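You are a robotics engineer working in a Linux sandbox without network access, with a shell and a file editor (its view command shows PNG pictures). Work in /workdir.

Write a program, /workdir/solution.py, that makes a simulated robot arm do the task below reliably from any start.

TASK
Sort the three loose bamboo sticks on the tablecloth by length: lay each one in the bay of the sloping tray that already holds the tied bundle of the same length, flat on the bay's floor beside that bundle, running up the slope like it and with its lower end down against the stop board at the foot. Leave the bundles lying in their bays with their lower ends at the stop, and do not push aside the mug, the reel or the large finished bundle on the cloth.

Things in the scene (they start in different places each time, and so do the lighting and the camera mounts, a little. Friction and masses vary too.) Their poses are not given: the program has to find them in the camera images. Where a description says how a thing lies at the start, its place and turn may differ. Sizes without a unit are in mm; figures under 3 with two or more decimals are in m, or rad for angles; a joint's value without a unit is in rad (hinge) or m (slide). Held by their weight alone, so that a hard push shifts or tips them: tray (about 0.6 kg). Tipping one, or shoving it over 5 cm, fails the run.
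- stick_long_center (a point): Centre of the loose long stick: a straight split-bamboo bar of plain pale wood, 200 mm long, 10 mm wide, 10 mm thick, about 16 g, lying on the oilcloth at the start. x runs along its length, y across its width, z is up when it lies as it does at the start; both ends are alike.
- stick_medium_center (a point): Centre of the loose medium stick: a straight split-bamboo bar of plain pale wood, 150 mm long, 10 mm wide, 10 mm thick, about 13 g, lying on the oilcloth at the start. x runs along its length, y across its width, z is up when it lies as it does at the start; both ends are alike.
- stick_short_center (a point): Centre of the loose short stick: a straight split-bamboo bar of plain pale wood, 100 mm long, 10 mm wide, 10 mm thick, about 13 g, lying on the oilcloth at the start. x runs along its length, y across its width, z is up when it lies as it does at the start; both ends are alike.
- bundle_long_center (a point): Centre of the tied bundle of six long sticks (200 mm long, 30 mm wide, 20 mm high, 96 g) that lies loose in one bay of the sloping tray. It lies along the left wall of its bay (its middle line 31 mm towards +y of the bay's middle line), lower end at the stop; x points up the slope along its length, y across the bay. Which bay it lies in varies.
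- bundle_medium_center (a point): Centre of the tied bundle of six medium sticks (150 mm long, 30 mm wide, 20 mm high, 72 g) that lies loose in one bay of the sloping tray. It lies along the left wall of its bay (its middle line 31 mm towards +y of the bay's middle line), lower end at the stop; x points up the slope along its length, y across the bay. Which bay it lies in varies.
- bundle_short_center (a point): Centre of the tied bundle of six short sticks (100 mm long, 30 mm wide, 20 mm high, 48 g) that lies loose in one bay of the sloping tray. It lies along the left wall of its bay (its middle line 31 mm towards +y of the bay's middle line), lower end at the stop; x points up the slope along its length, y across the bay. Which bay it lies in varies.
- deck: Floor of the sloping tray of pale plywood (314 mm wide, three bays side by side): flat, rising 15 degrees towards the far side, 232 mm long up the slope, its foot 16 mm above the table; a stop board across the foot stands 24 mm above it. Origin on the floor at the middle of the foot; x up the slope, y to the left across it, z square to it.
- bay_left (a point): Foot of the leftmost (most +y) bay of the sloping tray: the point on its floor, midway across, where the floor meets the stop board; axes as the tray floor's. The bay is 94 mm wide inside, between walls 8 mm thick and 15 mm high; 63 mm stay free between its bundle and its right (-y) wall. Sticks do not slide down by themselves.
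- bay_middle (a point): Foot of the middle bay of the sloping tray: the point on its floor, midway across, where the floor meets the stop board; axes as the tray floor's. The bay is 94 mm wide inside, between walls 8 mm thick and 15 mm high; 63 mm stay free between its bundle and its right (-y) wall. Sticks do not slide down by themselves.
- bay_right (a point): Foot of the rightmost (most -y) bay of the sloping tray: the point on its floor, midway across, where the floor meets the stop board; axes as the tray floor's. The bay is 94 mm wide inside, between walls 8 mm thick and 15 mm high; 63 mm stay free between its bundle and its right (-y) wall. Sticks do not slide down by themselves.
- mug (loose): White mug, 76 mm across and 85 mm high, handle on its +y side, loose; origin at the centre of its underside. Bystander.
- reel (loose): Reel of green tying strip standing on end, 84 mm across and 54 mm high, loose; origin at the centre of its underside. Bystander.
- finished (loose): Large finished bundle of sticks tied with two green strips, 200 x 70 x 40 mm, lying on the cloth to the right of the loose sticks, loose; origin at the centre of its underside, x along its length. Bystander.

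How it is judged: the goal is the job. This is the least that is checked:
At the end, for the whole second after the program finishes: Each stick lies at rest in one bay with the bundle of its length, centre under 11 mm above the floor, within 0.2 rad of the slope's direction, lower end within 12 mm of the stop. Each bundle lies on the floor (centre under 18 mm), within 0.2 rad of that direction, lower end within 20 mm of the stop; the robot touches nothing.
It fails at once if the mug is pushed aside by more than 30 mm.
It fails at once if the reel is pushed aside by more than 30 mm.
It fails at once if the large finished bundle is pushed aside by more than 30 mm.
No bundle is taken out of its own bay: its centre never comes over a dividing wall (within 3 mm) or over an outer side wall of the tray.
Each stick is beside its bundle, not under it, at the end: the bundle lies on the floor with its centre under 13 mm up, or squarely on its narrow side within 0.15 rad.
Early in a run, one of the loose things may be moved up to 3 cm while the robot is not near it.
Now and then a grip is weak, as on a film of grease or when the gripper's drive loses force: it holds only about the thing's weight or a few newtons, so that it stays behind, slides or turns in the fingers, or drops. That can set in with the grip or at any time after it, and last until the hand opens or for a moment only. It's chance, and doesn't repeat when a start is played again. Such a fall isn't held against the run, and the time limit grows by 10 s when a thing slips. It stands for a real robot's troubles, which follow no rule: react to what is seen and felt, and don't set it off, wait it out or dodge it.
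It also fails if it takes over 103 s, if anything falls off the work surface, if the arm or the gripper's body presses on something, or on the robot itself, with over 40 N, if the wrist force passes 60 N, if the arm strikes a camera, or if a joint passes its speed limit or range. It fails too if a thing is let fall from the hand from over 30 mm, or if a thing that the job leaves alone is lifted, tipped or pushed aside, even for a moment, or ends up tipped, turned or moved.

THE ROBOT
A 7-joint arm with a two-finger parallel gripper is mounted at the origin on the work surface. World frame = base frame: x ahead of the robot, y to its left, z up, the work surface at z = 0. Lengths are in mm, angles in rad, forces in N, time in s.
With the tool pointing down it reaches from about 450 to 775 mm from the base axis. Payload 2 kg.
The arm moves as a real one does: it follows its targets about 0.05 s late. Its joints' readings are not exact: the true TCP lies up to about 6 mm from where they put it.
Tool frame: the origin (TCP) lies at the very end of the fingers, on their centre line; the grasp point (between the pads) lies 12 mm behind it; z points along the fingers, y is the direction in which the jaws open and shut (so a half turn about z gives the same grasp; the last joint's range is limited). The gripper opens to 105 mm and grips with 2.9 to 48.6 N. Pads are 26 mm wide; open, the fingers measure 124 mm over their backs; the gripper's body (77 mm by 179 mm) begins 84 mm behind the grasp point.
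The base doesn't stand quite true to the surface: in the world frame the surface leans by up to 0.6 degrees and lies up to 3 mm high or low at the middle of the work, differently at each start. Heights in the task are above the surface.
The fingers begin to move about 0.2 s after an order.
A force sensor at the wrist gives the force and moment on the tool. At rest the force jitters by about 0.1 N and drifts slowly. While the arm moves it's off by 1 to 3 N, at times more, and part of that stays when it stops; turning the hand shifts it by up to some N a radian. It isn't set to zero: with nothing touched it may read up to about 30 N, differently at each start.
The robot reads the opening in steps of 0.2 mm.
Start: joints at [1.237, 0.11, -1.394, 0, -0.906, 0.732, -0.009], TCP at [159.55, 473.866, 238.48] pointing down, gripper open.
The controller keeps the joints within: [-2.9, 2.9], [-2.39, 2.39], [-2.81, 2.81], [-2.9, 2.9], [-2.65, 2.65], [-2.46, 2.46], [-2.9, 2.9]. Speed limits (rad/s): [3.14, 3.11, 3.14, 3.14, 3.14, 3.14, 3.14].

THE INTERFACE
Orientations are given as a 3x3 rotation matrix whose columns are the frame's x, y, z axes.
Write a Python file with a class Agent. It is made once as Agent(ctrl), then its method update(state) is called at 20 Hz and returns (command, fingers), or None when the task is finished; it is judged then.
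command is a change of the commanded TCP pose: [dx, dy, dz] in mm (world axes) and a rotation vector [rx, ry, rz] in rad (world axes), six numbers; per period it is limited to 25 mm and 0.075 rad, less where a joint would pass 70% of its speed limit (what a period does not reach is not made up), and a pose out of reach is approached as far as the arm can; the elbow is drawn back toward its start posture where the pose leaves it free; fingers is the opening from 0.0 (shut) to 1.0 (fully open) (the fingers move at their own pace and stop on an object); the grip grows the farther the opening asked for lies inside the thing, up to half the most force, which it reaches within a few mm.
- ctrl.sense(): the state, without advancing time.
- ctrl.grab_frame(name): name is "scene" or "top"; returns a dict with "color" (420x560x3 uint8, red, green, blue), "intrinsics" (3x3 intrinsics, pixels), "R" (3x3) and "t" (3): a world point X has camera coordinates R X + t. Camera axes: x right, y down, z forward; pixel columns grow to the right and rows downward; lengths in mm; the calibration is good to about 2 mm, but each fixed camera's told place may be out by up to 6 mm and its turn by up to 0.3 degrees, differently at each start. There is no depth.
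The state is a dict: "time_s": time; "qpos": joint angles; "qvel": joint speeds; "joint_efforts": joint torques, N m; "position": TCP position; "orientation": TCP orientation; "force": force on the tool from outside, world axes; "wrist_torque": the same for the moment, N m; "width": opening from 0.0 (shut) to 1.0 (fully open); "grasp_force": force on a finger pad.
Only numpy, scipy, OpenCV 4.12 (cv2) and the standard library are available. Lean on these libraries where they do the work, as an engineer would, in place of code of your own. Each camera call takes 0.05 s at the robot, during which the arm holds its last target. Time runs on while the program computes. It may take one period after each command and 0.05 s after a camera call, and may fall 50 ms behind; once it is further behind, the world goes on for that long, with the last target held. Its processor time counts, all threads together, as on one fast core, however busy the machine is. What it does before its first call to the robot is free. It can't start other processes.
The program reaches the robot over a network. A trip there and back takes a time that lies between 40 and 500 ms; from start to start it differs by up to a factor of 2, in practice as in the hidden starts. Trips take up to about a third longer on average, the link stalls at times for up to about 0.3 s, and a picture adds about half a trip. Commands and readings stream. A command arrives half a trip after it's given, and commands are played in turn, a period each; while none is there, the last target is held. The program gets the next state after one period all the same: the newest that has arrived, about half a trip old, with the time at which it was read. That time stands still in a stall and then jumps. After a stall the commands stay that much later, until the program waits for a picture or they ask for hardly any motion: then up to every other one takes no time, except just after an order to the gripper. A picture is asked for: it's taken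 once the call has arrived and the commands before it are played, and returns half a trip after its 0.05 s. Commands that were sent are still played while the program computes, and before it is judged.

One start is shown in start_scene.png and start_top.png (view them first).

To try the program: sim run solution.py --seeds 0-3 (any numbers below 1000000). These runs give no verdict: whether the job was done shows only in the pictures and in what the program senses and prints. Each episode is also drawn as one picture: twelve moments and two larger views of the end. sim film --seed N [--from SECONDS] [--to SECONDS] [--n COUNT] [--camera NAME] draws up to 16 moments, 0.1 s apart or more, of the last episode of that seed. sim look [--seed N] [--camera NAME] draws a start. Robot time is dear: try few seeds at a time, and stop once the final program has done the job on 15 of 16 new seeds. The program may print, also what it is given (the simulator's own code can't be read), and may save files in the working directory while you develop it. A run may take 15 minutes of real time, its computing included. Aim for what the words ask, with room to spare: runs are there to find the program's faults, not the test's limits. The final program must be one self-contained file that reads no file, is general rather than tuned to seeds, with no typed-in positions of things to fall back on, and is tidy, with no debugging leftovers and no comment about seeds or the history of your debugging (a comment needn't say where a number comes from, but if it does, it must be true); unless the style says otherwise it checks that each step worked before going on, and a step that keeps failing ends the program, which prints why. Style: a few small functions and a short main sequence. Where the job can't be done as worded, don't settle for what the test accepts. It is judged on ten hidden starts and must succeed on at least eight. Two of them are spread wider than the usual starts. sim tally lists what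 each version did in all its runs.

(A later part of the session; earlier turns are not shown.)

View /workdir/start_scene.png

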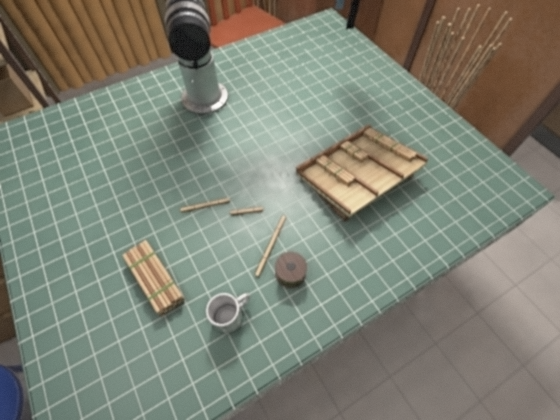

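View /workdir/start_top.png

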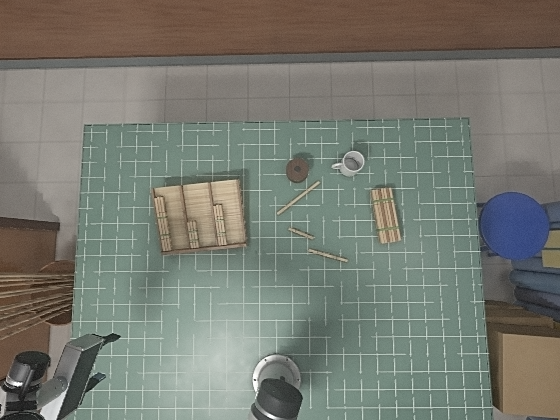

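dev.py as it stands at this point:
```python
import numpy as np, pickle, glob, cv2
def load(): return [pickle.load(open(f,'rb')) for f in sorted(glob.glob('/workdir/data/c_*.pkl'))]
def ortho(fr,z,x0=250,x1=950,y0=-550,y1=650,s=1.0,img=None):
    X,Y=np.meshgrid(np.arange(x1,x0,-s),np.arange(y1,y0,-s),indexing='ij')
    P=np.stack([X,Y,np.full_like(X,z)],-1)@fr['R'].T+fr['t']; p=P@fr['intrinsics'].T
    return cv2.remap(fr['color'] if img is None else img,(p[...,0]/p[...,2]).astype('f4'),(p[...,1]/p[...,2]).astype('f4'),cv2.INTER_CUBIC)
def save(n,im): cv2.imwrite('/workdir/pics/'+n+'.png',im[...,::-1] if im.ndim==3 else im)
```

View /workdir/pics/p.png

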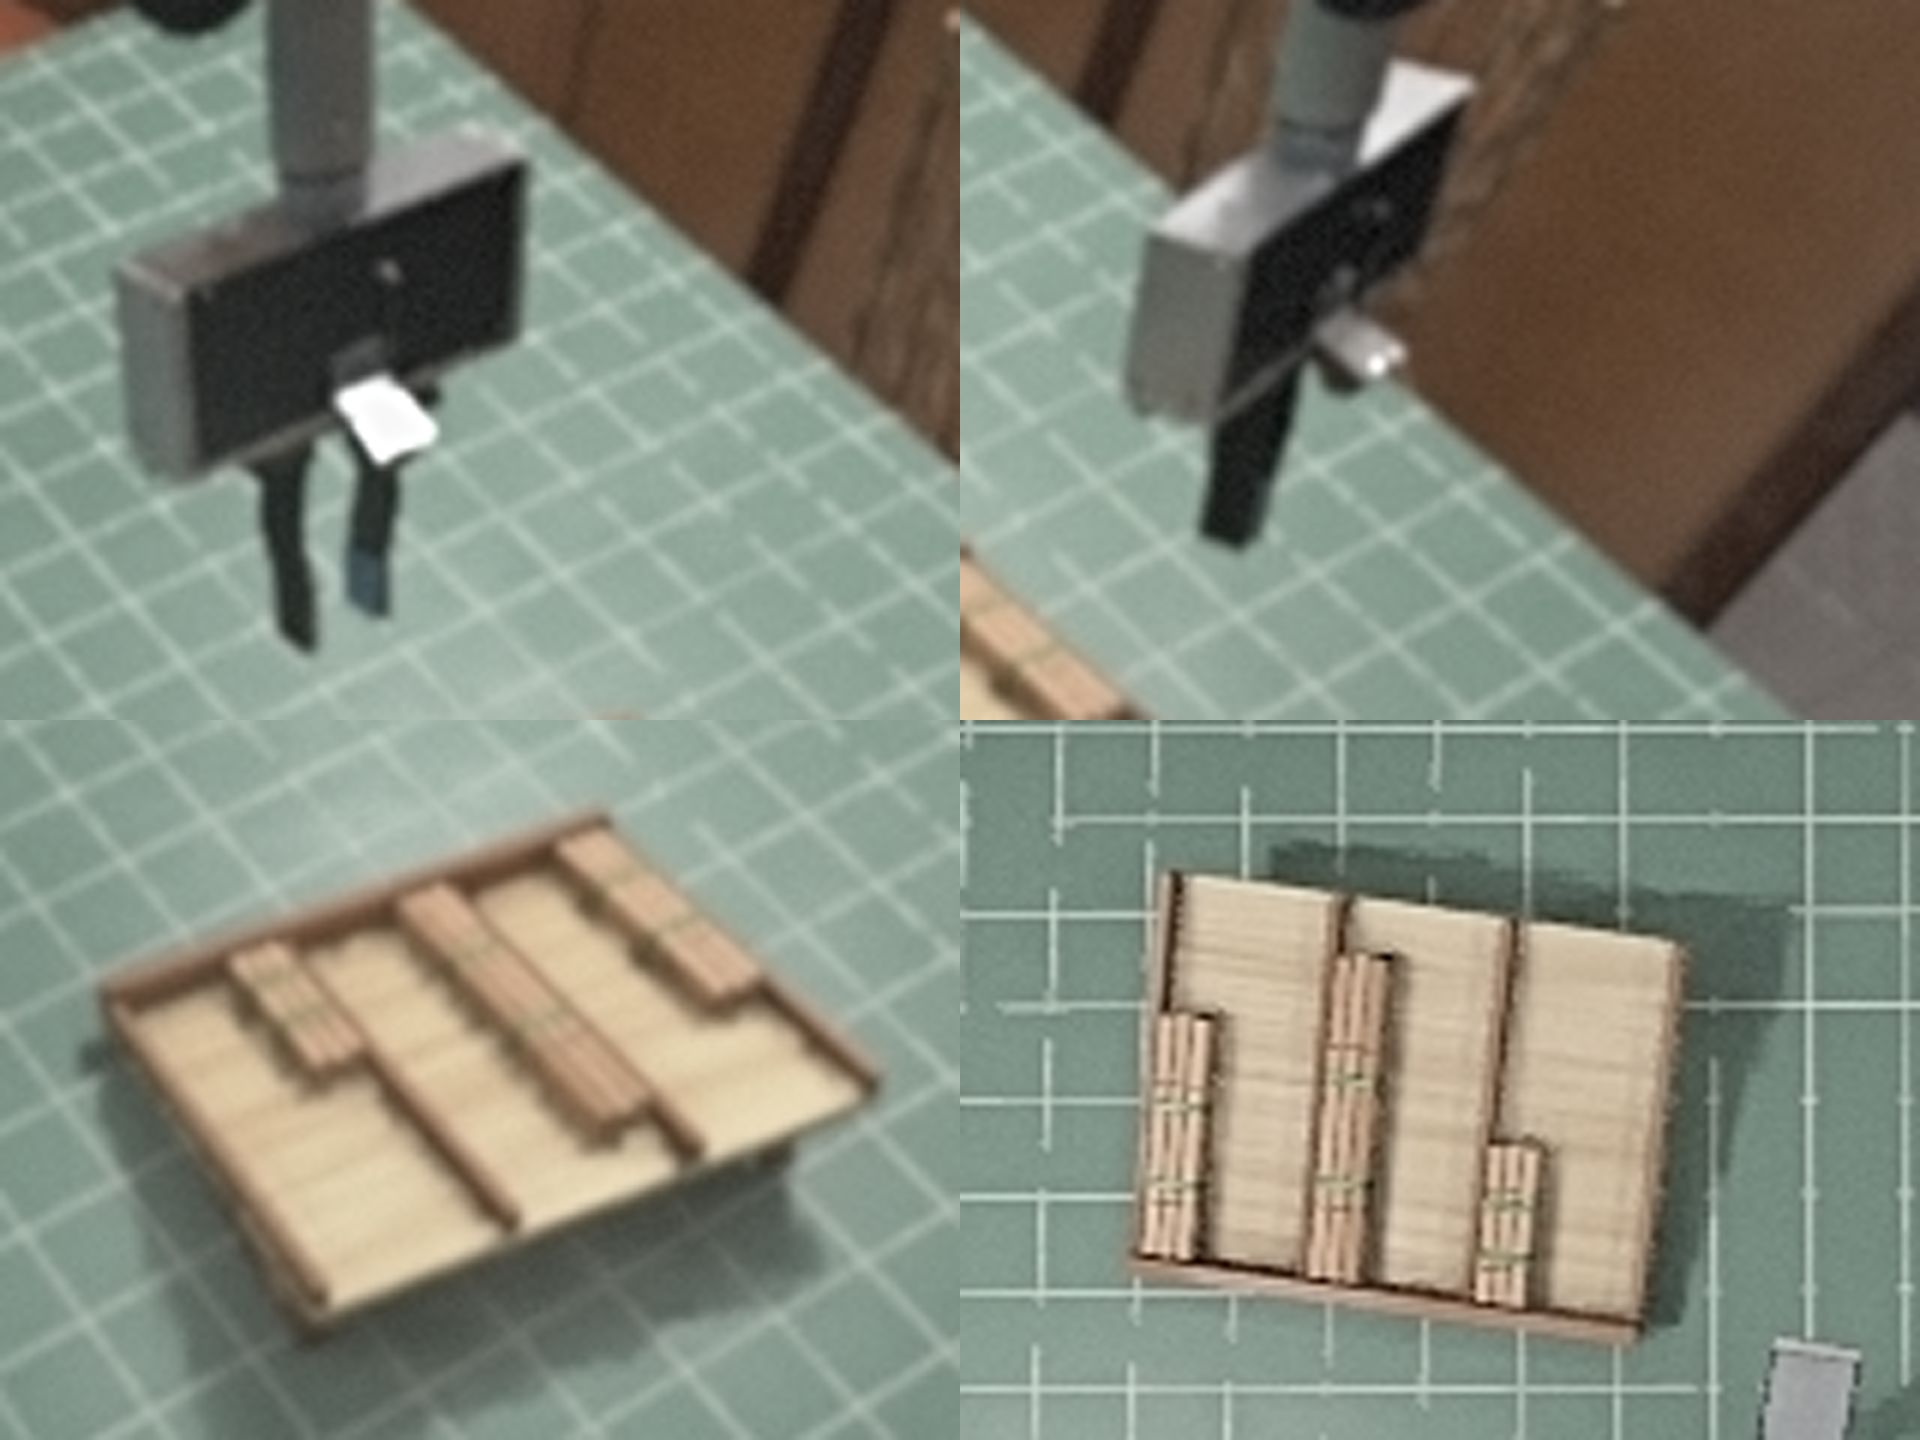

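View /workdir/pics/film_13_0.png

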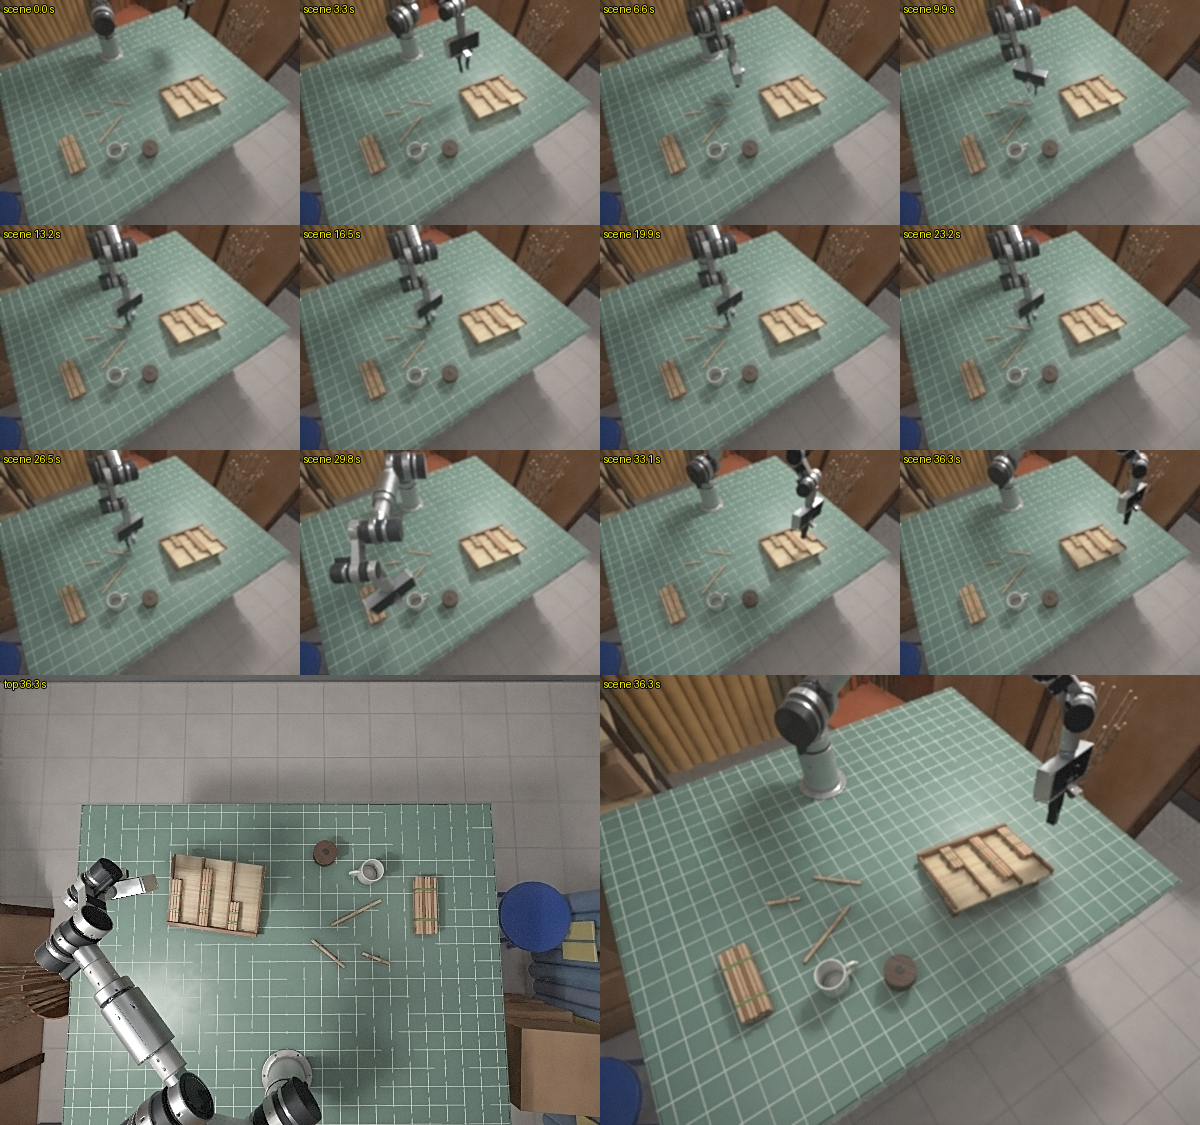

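```bash
cd /workdir; cat > v0.py <<'E'
from dev import *
from scipy import ndimage, optimize
from scipy.spatial.transform import Rotation as Rot
def wood(img):
    l=np.log(cv2.GaussianBlur(img.astype('f4'),(0,0),.6)+12)
    return l[...,0]-.5*(l[...,1]+l[...,2])
def proj(fr,P):
    p=(P@fr['R'].T+fr['t'])@fr['intrinsics'].T; return (p[...,:2]/p[...,2:]).astype('f4')
def deck(q):
    return (Rot.from_euler('z',q[2])*Rot.from_euler('y',-np.radians(15))).as_matrix(),np.array([q[0],q[1],16.])
OUT=np.array([[x,s*157,z] for s in(1,-1) for x,z in((-8,24),(0,24),(232,15),(232,-6),(-8,-14))],float)
def fit(fr,q0):
    w=np.clip(wood(fr['color']),-.05,.15)
    R,o=deck(q0); idx=cv2.convexHull(proj(fr,OUT@R.T+o),returnPoints=False)[:,0]
    A,B=OUT[idx],OUT[np.roll(idx,-1)]
    P=[];N=[]
    for a,b in zip(A,B):
        n=int(np.linalg.norm(b-a)/5)
        d=proj(fr,b@R.T+o)-proj(fr,a@R.T+o); d/=np.linalg.norm(d)
        for u in np.linspace(0,1,n+2)[1:-1]: P.append(a+u*(b-a)); N.append([d[1],-d[0]])
    P=np.array(P);N=np.array(N)
    q=np.array(q0)
    for r in(4,1.2):
        ww=cv2.GaussianBlur(w,(0,0),r/2)
        def cost(v):
            R,o=deck(v/[1,1,150]); p=proj(fr,P@R.T+o)
            s=lambda p:ndimage.map_coordinates(ww,p.T[::-1],order=1).mean()
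            return s(p+r*N)-s(p-r*N)
        v=q*[1,1,150]
        res=optimize.minimize(cost,v,method='Nelder-Mead',options=dict(initial_simplex=v+np.vstack([np.zeros(3),np.eye(3)*2*r]),xatol=.1,fatol=1e-4)); q=res.x/[1,1,150]
    return q,res.fun
if __name__=='__main__':
  D=load(); ims=[];W=[]
  for st,F in D:
    fr=F['top'][0]; m=(ortho(fr,45,s=2,img=wood(fr['color']))>.05).astype('u1')
    m=cv2.morphologyEx(cv2.morphologyEx(m,cv2.MORPH_CLOSE,np.ones((3,3))),cv2.MORPH_OPEN,np.ones((15,15)))
    c=max(cv2.findContours(m,0,1)[0],key=cv2.contourArea); (u,v),(a,b),ang=cv2.minAreaRect(c)
    yaw=-np.radians((ang+45)%90-45); q0=[950-2*v-110*np.cos(yaw),650-2*u-110*np.sin(yaw),yaw]
    row=[]
    for n in('top','scene'):
        fr=F[n][0]; q,c=fit(fr,q0); print(n,np.round(q0,2),q.round(3),round(c,3),end=' ')
        R,o=deck(q); X,Y=np.meshgrid(np.arange(260,-30,-1.),np.arange(180,-180,-1.),indexing='ij')
        p=proj(fr,np.stack([X,Y,X*0+17],-1)@R.T+o); im=cv2.remap(fr['color'],p,None,cv2.INTER_CUBIC)
        for y in(-153,-51,51,153): im[::6,180-y]=(0,0,255)
        for x in(0,100,150,200,232): im[260-x,::6]=(0,0,255)
        row.append(im)
    print(); ims.append(np.hstack(row))
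    W.append(np.hstack([np.clip(ortho(F[n][0],5,s=2.5,img=wood(F[n][0]['color']))*400+100,0,255).astype('u1') for n in('top','scene')]))
  save('t',np.vstack([np.hstack(ims[i:i+2]) for i in range(0,12,2)]))
  save('w',np.vstack([np.hstack(W[i:i+2]) for i in range(0,12,2)]))
E
python3 v0.py
```

View /workdir/pics/t.png

View /workdir/pics/w.png

```text
top [4.9713e+02 1.8554e+02 1.3000e-01] [4.95889e+02 1.79241e+02 1.30000e-01] -0.111 scene [4.9713e+02 1.8554e+02 1.3000e-01] [5.12247e+02 1.69508e+02 1.53000e-01] -0.077 
top [ 5.8246e+02  1.6571e+02 -1.2000e-01] [ 5.78993e+02  1.59267e+02 -1.24000e-01] -0.104 scene [ 5.8246e+02  1.6571e+02 -1.2000e-01] [ 5.82908e+02  1.60655e+02 -1.02000e-01] -0.076 
top [ 5.0900e+02  2.6562e+02 -1.4000e-01] [ 5.05378e+02  2.58408e+02 -1.52000e-01] -0.102 scene [ 5.0900e+02  2.6562e+02 -1.4000e-01] [ 4.89479e+02  2.62927e+02 -1.42000e-01] -0.076 
top [4.3384e+02 2.7273e+02 3.0000e-02] [4.33412e+02 2.66863e+02 2.50000e-02] -0.117 scene [4.3384e+02 2.7273e+02 3.0000e-02] [4.39158e+02 2.66532e+02 3.30000e-02] -0.095 
top [ 4.2566e+02  2.7617e+02 -1.3000e-01] [ 4.23374e+02  2.70116e+02 -1.31000e-01] -0.114 scene [ 4.2566e+02  2.7617e+02 -1.3000e-01] [ 4.32963e+02  2.71874e+02 -1.01000e-01] -0.064 
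top [ 4.2909e+02  2.6839e+02 -6.0000e-02] [ 4.27492e+02  2.63345e+02 -7.40000e-02] -0.109 scene [ 4.2909e+02  2.6839e+02 -6.0000e-02] [ 4.22804e+02  2.61255e+02 -6.10000e-02] -0.078 
top [ 5.1522e+02  2.8361e+02 -3.0000e-02] [ 5.12415e+02  2.75697e+02 -3.10000e-02] -0.106 scene [ 5.1522e+02  2.8361e+02 -3.0000e-02] [ 5.27113e+02  2.81173e+02 -1.40000e-02] -0.061 
top [ 4.6797e+02  1.4238e+02 -8.0000e-02] [ 4.66322e+02  1.35646e+02 -7.50000e-02] -0.114 scene [ 4.6797e+02  1.4238e+02 -8.0000e-02] [ 4.75360e+02  1.41092e+02 -7.70000e-02] -0.07 
top [4.1152e+02 1.7432e+02 9.0000e-02] [4.09940e+02 1.68868e+02 8.80000e-02] -0.11 scene [4.1152e+02 1.7432e+02 9.0000e-02] [4.19951e+02 1.65443e+02 7.20000e-02] -0.084 
top [4.9148e+02 2.4522e+02 9.0000e-02] [4.91112e+02 2.39414e+02 7.90000e-02] -0.105 scene [4.9148e+02 2.4522e+02 9.0000e-02] [4.89252e+02 2.40882e+02 1.01000e-01] -0.064 
top [ 4.3802e+02  1.0493e+02 -1.3000e-01] [ 4.35292e+02  1.01606e+02 -1.37000e-01] -0.109 scene [ 4.3802e+02  1.0493e+02 -1.3000e-01] [ 4.4887e+02  9.2554e+01 -1.2100e-01] -0.092 
top [ 4.2873e+02  2.6383e+02 -1.0000e-01] [ 4.26031e+02  2.57860e+02 -1.13000e-01] -0.097 scene [ 4.2873e+02  2.6383e+02 -1.0000e-01] [ 4.25286e+02  2.64789e+02 -1.01000e-01] -0.069
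```

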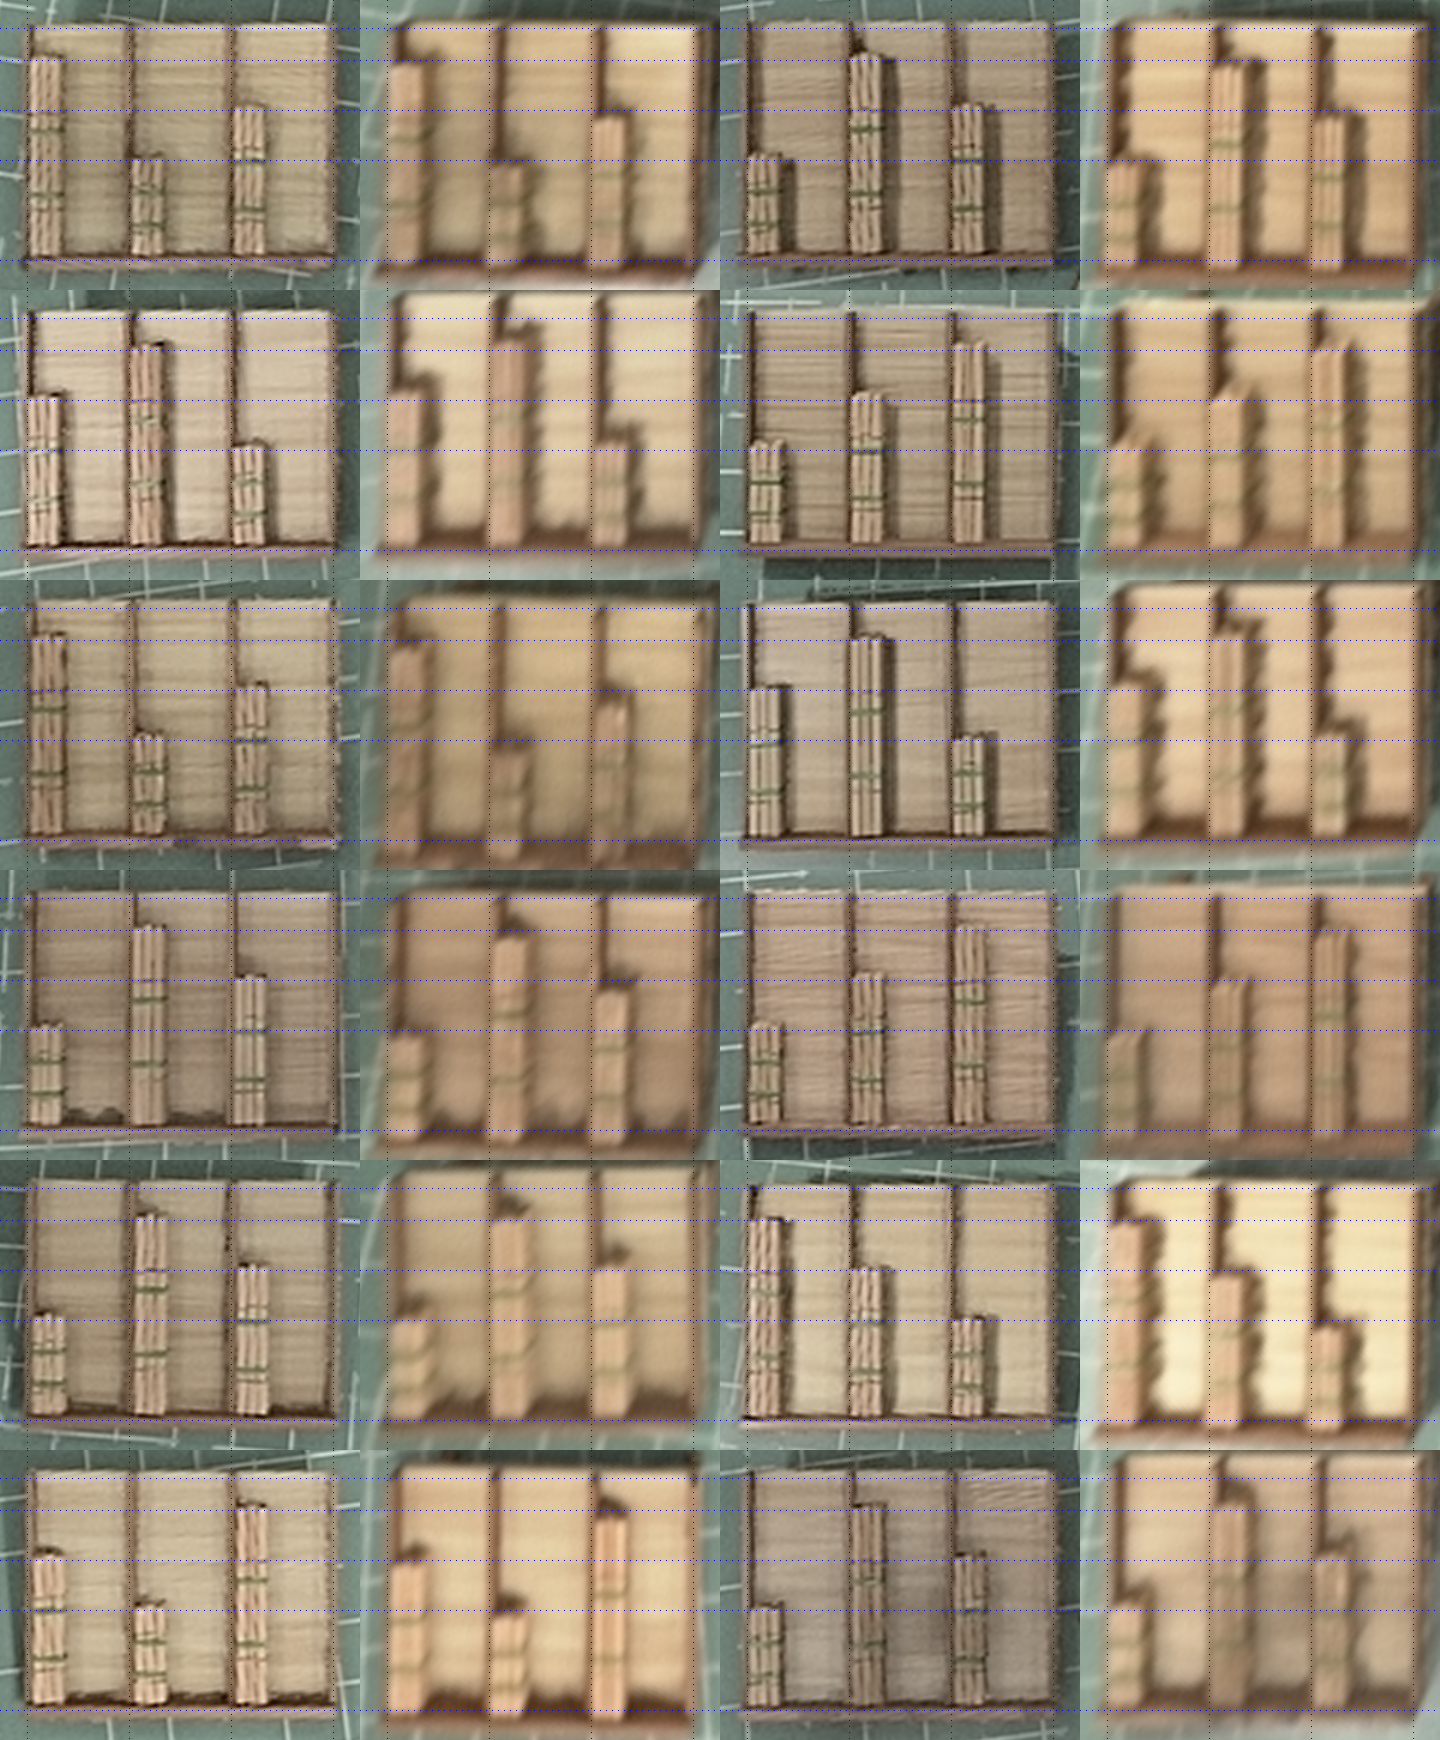

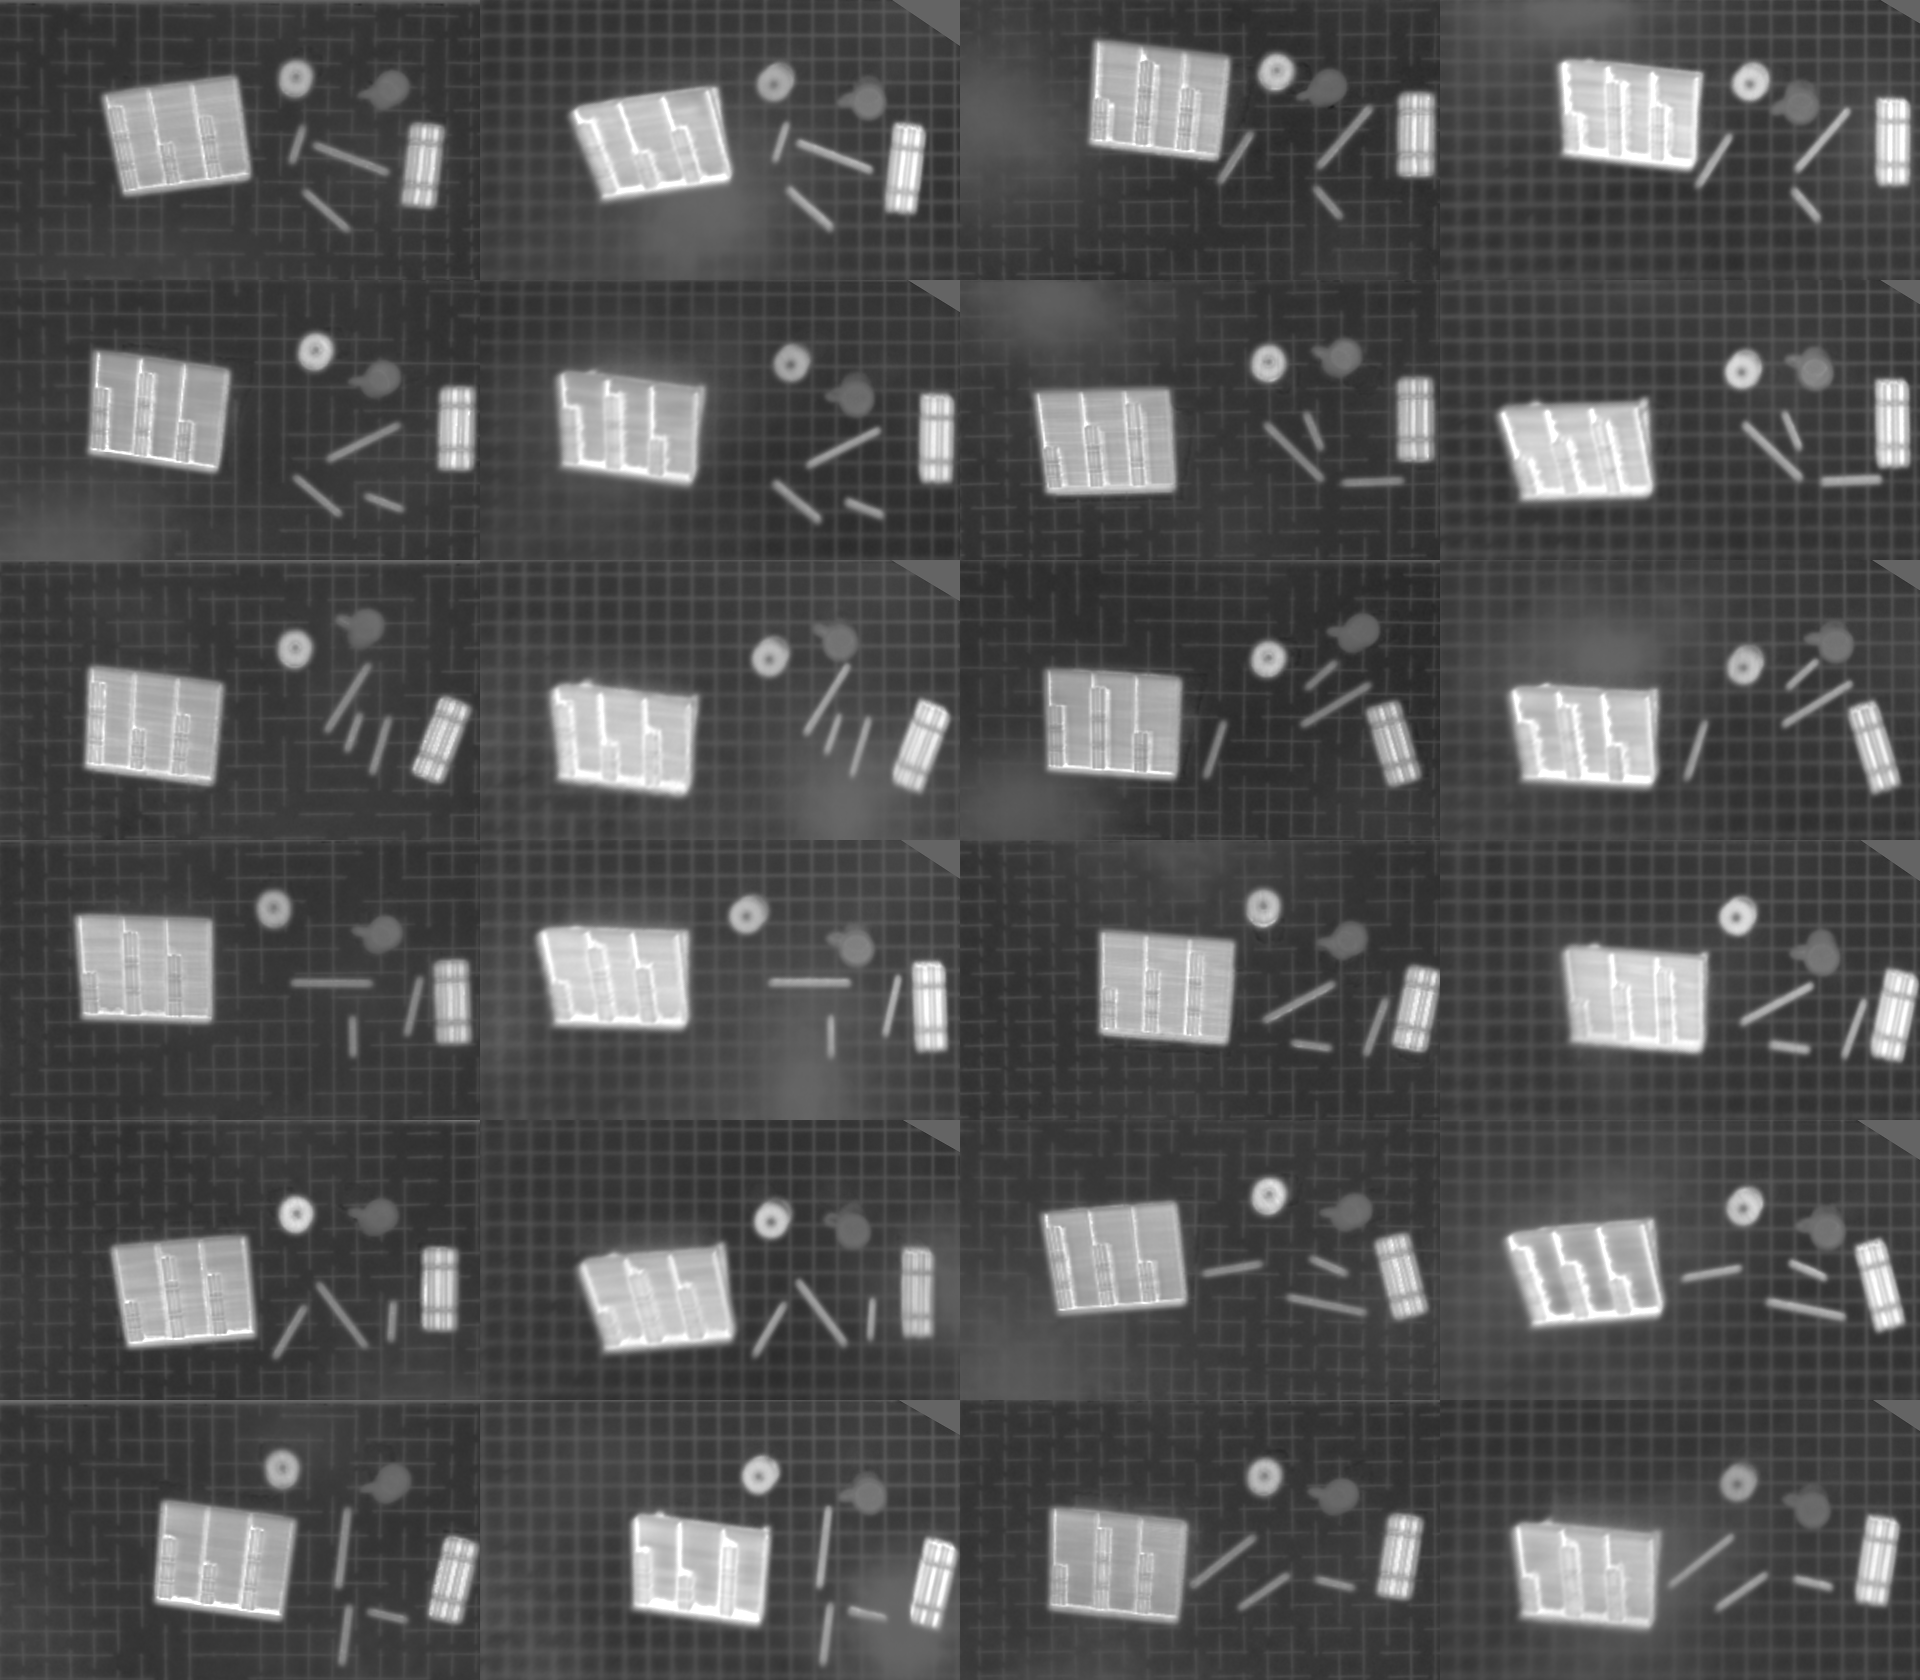

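```bash
cd /workdir; cat > solution.py <<'E'
"""Sort three bamboo sticks into the tray bays that hold the bundles of the same length."""
from itertools import permutations

import cv2
import numpy as np
from scipy import ndimage, optimize
from scipy.spatial.transform import Rotation

LENGTHS = (200, 150, 100)
THICK = 10.0
SLOPE = np.radians(15)
BAYS = (102.0, 0.0, -102.0)
BUNDLE_Y, LANE_Y = 31.0, -15.5
TRAY_CORNERS = np.array([[x, side * 157, z] for side in (1, -1) for x, z in
                         ((-10, 24), (0, 24), (232, 15), (232, -6), (-10, -14))], float)
CAMERAS = {"top": 0.65, "scene": 0.35}
GRID = 2.0
CLOTH = np.stack(np.meshgrid(np.arange(200, 900, GRID), np.arange(-600, 650, GRID), indexing="ij"), -1)
PERIOD = 0.05
STROKE = 105.0
UP = np.array([0.0, 0.0, 1.0])
CARRY_Z = 125.0
LOOKOUT = np.array([320.0, 50.0, 150.0])


class Failure(Exception):
    pass


def unit(v):
    return v / np.linalg.norm(v)


def incline(yaw, pitch):
    return Rotation.from_euler("ZY", [yaw, -pitch]).as_matrix()


def hand(axes):
    return axes * [-1, 1, -1]


def at_height(xy, z):
    return np.concatenate([xy, np.full(xy.shape[:-1] + (1,), z)], -1)


def project(frame, points):
    p = (points @ frame["R"].T + frame["t"]) @ frame["intrinsics"].T
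    return (p[..., :2] / p[..., 2:]).astype(np.float32)


def sample(frame, key, points):
    return cv2.remap(frame[key], project(frame, points), None, cv2.INTER_LINEAR, borderMode=cv2.BORDER_REPLICATE)


def prepare(frame):
    log = np.log(frame["color"].astype(np.float32) + 12)
    wood = cv2.GaussianBlur(log[..., 0] - (log[..., 1] + log[..., 2]) / 2, (0, 0), 0.6)
    return dict(frame, log=log, wood=wood)


def disc(mm):
    n = int(mm / GRID) | 1
    return cv2.getStructuringElement(cv2.MORPH_ELLIPSE, (n, n))


def on_tray(pose, points):
    return np.asarray(points) @ incline(pose[2], SLOPE).T + [pose[0], pose[1], 16.0]


def rough_tray(frame):
    wood = sample(frame, "wood", at_height(CLOTH, 45.0))
    mask = cv2.morphologyEx((wood > np.median(wood) + 0.18).astype(np.uint8), cv2.MORPH_OPEN, disc(40))
    for contour in cv2.findContours(mask, cv2.RETR_EXTERNAL, cv2.CHAIN_APPROX_SIMPLE)[0]:
        centre, size, angle = cv2.minAreaRect(CLOTH[contour[:, 0, 1], contour[:, 0, 0]].astype(np.float32))
        if abs(min(size) - 240) < 40 and abs(max(size) - 320) < 40:
            yaw = np.radians((angle + 90 * (size[0] > size[1]) + 90) % 180 - 90)
            return np.array([centre[0] - 110 * np.cos(yaw), centre[1] - 110 * np.sin(yaw), yaw])
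    raise Failure("the tray is not in view")


def fit_tray(frame, pose):
    hull = TRAY_CORNERS[cv2.convexHull(project(frame, on_tray(pose, TRAY_CORNERS)), returnPoints=False)[:, 0]]
    points, normals = [], []
    for a, b in zip(hull, np.roll(hull, -1, 0)):
        along = unit(np.diff(project(frame, on_tray(pose, [a, b])), axis=0)[0])
        inner = np.linspace(a, b, int(np.linalg.norm(b - a) / 6) + 2)[1:-1]
        points += list(inner)
        normals += [(along[1], -along[0])] * len(inner)
    points, normals = np.array(points), np.array(normals)
    for reach in (8, 4, 3):
        start = project(frame, on_tray(pose, points))
        rays = start[:, None] + np.linspace(-reach, reach, 33)[:, None] * normals[:, None]
        profile = ndimage.map_coordinates(frame["wood"], rays.T[::-1], order=1).T
        level = (np.median(profile[:, 0]) + profile[:, -4:].mean(1, keepdims=True)) / 2
        edge = ((profile > level).mean(1) * 2 - 1) * reach

        def miss(v):
            return ((project(frame, on_tray(v, points)) - start) * normals).sum(1) + v[3] - edge
        pose = optimize.least_squares(miss, [*pose, 0], loss="cauchy", f_scale=0.5, x_scale=[1, 1, 0.01, 0.3],
                                      diff_step=None, jac=lambda v: optimize.approx_fprime(v, miss, [.3, .3, .003, .1])).x[:3]
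    return pose


def match_bundles(frame, pose):
    def stripes(y, start):
        patch = np.stack(np.meshgrid(np.arange(start, start + 36.0), y + BUNDLE_Y + np.arange(-12.0, 19), indexing="ij"), -1)
        grey = sample(frame, "log", on_tray(pose, at_height(patch, 20.0))).mean(2)
        return np.abs(np.diff(grey, axis=1)).mean()
    energy = np.array([[stripes(y, start) for start in (108, 158)] for y in BAYS])
    print(energy.round(3).tolist())
    order = max(permutations(range(3)), key=lambda o: energy[o[0]].sum() + energy[o[1], 0])
    return {length: BAYS[bay] for length, bay in zip(LENGTHS, order)}


def segments(points):
    found = []
    angles = np.radians(np.arange(0, 180, 2.0))
    normals = np.stack([np.cos(angles), np.sin(angles)])
    while len(points) > 50:
        offsets = points @ normals
        bins = np.round((offsets - offsets.min()) / GRID).astype(int)
        votes = np.stack([np.bincount(b, minlength=bins.max() + 1) for b in bins.T])
        k, j = np.unravel_index(ndimage.uniform_filter1d(votes.astype(float), 5, mode="constant").argmax(), votes.shape)
        near = np.flatnonzero(np.abs(bins[:, k] - j) * GRID <= 8)
        along = points[near] @ [-normals[1, k], normals[0, k]]
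        runs = np.split(near[along.argsort()], np.flatnonzero(np.diff(np.sort(along)) > 8) + 1)
        run = max(runs, key=len)
        centre = points[run].mean(0)
        axis = np.linalg.svd(points[run] - centre, full_matrices=False)[2][0]
        along = (points[run] - centre) @ axis
        if np.ptp(along) > 30:
            found.append(centre + np.outer([along.min(), along.max()], axis))
        points = np.delete(points, run, 0)
    return found


def cloth_sticks(frame):
    wood = sample(frame, "wood", at_height(CLOTH, 7.0))
    base = cv2.morphologyEx(wood, cv2.MORPH_OPEN, disc(30))
    bulky = cv2.dilate((base > np.median(base) + 0.2).astype(np.uint8), disc(10))
    count, labels = cv2.connectedComponents(((wood - base > 0.13) & (bulky == 0)).astype(np.uint8))
    found = {}
    for where in ndimage.value_indices(labels, ignore_value=0).values():
        for ends in segments(CLOTH[where]):
            size = np.linalg.norm(ends[1] - ends[0])
            for length in LENGTHS:
                if abs(size - length) < 20:
                    found[length] = ends
    return found
E
cat > t1.py <<'E'
from dev import *
import solution as S, time
np.set_printoptions(precision=3,suppress=True,linewidth=200)
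ims=[]
for st,F in load():
    t=time.process_time()
    F={n:S.prepare(F[n][0]) for n in F}
    q0=S.rough_tray(F['top']); q={n:S.fit_tray(F[n],q0) for n in F}
    print(q0-q['top'],q['top'],q['scene']-q['top'],S.match_bundles(F['top'],q['top']))
    s={n:S.cloth_sticks(F[n]) for n in F}
    for L in S.LENGTHS: print('   ',L,[np.linalg.norm(np.diff(s[n][L],axis=0)).round() if L in s[n] else None for n in F], s['scene'][L].mean(0)-s['top'][L].mean(0) if all(L in s[n] for n in F) else '',end='')
    print(' t',round(time.process_time()-t,2))
    row=[]
    for n in F:
        X,Y=np.meshgrid(np.arange(260,-30,-1.),np.arange(180,-180,-1.),indexing='ij')
        im=S.sample(F[n],'color',S.on_tray(q[n],np.stack([X,Y,X*0+18],-1)))
        for y in(-153,-51,51,153): im[::3,180-y]=(0,0,255)
        for x in(0,100,150,200,232): im[260-x,::3]=(0,0,255)
        row.append(im)
    ims.append(np.hstack(row))
save('t',np.vstack([np.hstack(ims[i:i+2]) for i in range(0,12,2)]))
E
python3 t1.py
```

View /workdir/pics/t.png

```text
[[0.04399999976158142, 0.04600000008940697], [0.026000000536441803, 0.02800000086426735], [0.05299999937415123, 0.017000000923871994]]
[-2.454  6.047 -0.003] [499.279 179.533   0.135] [ 10.584 -15.692   0.012] {200: 102.0, 150: -102.0, 100: 0.0}
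    200 [None, np.float64(190.0)]     150 [None, np.float64(133.0)]     100 [None, np.float64(89.0)]  t 0.55
[[0.04100000113248825, 0.039000000804662704], [0.05700000002980232, 0.06800000369548798], [0.07000000029802322, 0.02800000086426735]]
[-0.252  5.178  0.008] [581.873 159.908  -0.128] [-5.583 -0.836  0.017] {200: 0.0, 150: -102.0, 100: 102.0}
    200 [np.float64(183.0), np.float64(196.0)] [-3.508  3.914]    150 [None, np.float64(145.0)]     100 [None, np.float64(92.0)]  t 0.29
[[0.057999998331069946, 0.06499999761581421], [0.052000001072883606, 0.050999999046325684], [0.03799999877810478, 0.04800000041723251]]
[-0.955  7.379  0.001] [509.399 257.756  -0.146] [-16.814   4.282   0.002] {200: 102.0, 150: 0.0, 100: -102.0}
    200 [None, np.float64(193.0)]     150 [np.float64(157.0), np.float64(132.0)] [-141.709  106.887]    100 [None, np.float64(85.0)]  t 0.37
[[0.0689999982714653, 0.057999998331069946], [0.05400000140070915, 0.04699999839067459], [0.05700000002980232, 0.0560000017285347]]
[-2.293  5.728  0.007] [435.41  267.006   0.028] [ 4.901 -2.966  0.002] {200: 102.0, 150: -102.0, 100: 0.0}
    200 [None, np.float64(188.0)]     150 [None, np.float64(138.0)]     100 [np.float64(82.0), np.float64(97.0)] [130.821 127.693] t 0.33
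[[0.039000000804662704, 0.041999999433755875], [0.03200000151991844, 0.028999999165534973], [0.04399999976158142, 0.02500000037252903]]
[-1.315  5.615  0.005] [426.904 270.752  -0.135] [-3.49  -0.937  0.014] {200: 102.0, 150: -102.0, 100: 0.0}
    200 [None, np.float64(192.0)]     150 [None, None]     100 [np.float64(102.0), np.float64(85.0)] [37.099 65.439] t 0.36
[[0.05700000002980232, 0.061000000685453415], [0.06400000303983688, 0.06499999761581421], [0.03200000151991844, 0.03400000184774399]]
[-2.36   3.405  0.023] [430.973 262.567  -0.068] [-0.697 -7.869  0.012] {200: 0.0, 150: 102.0, 100: -102.0}
    200 [None, np.float64(191.0)]     150 [None, np.float64(141.0)]     100 [None, np.float64(95.0)]  t 0.34
[[0.03400000184774399, 0.035999998450279236], [0.039000000804662704, 0.04500000178813934], [0.04800000041723251, 0.03400000184774399]]
[-1.044  5.834  0.004] [515.936 276.928  -0.039] [ 4.626 -1.151  0.008] {200: 0.0, 150: -102.0, 100: 102.0}
    200 [None, np.float64(184.0)]     150 [None, np.float64(150.0)]     100 [None, None]  t 0.29
[[0.032999999821186066, 0.03099999949336052], [0.05700000002980232, 0.026000000536441803], [0.05299999937415123, 0.05900000035762787]]
[-1.694  6.    -0.003] [468.834 135.587  -0.078] [-0.03   4.018 -0.01 ] {200: -102.0, 150: 0.0, 100: 102.0}
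    200 [None, np.float64(196.0)]     150 [None, np.float64(152.0)]     100 [np.float64(85.0), np.float64(87.0)] [-1.382  3.177] t 0.26
[[0.024000000208616257, 0.023000000044703484], [0.041999999433755875, 0.05000000074505806], [0.04800000041723251, 0.01600000075995922]]
[-1.998  5.028  0.002] [413.174 169.549   0.086] [11.232 -9.6   -0.   ] {200: 0.0, 150: -102.0, 100: 102.0}
    200 [None, np.float64(185.0)]     150 [None, np.float64(138.0)]     100 [None, np.float64(96.0)]  t 0.21
[[0.05400000140070915, 0.06400000303983688], [0.06300000101327896, 0.04500000178813934], [0.029999999329447746, 0.028999999165534973]]
[-2.78   3.737  0.016] [494.024 239.796   0.082] [-8.61  -5.352  0.004] {200: 102.0, 150: 0.0, 100: -102.0}
    200 [None, np.float64(187.0)]     150 [None, np.float64(136.0)]     100 [None, np.float64(95.0)]  t 0.23
[[0.041999999433755875, 0.027000000700354576], [0.020999999716877937, 0.019999999552965164], [0.04399999976158142, 0.05299999937415123]]
[-0.736  3.961  0.002] [439.13  101.239  -0.137] [ 6.486 -3.597 -0.001] {200: -102.0, 150: 102.0, 100: 0.0}
    200 [None, np.float64(195.0)]     150 [None, np.float64(132.0)]     100 [np.float64(107.0), None]  t 0.24
[[0.03799999877810478, 0.052000001072883606], [0.04800000041723251, 0.05000000074505806], [0.05000000074505806, 0.024000000208616257]]
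[-1.346  6.376  0.007] [430.482 257.183  -0.108] [1.74  2.283 0.015] {200: 0.0, 150: -102.0, 100: 102.0}
    200 [None, None]     150 [None, np.float64(138.0)]     100 [None, np.float64(116.0)]  t 0.22
```

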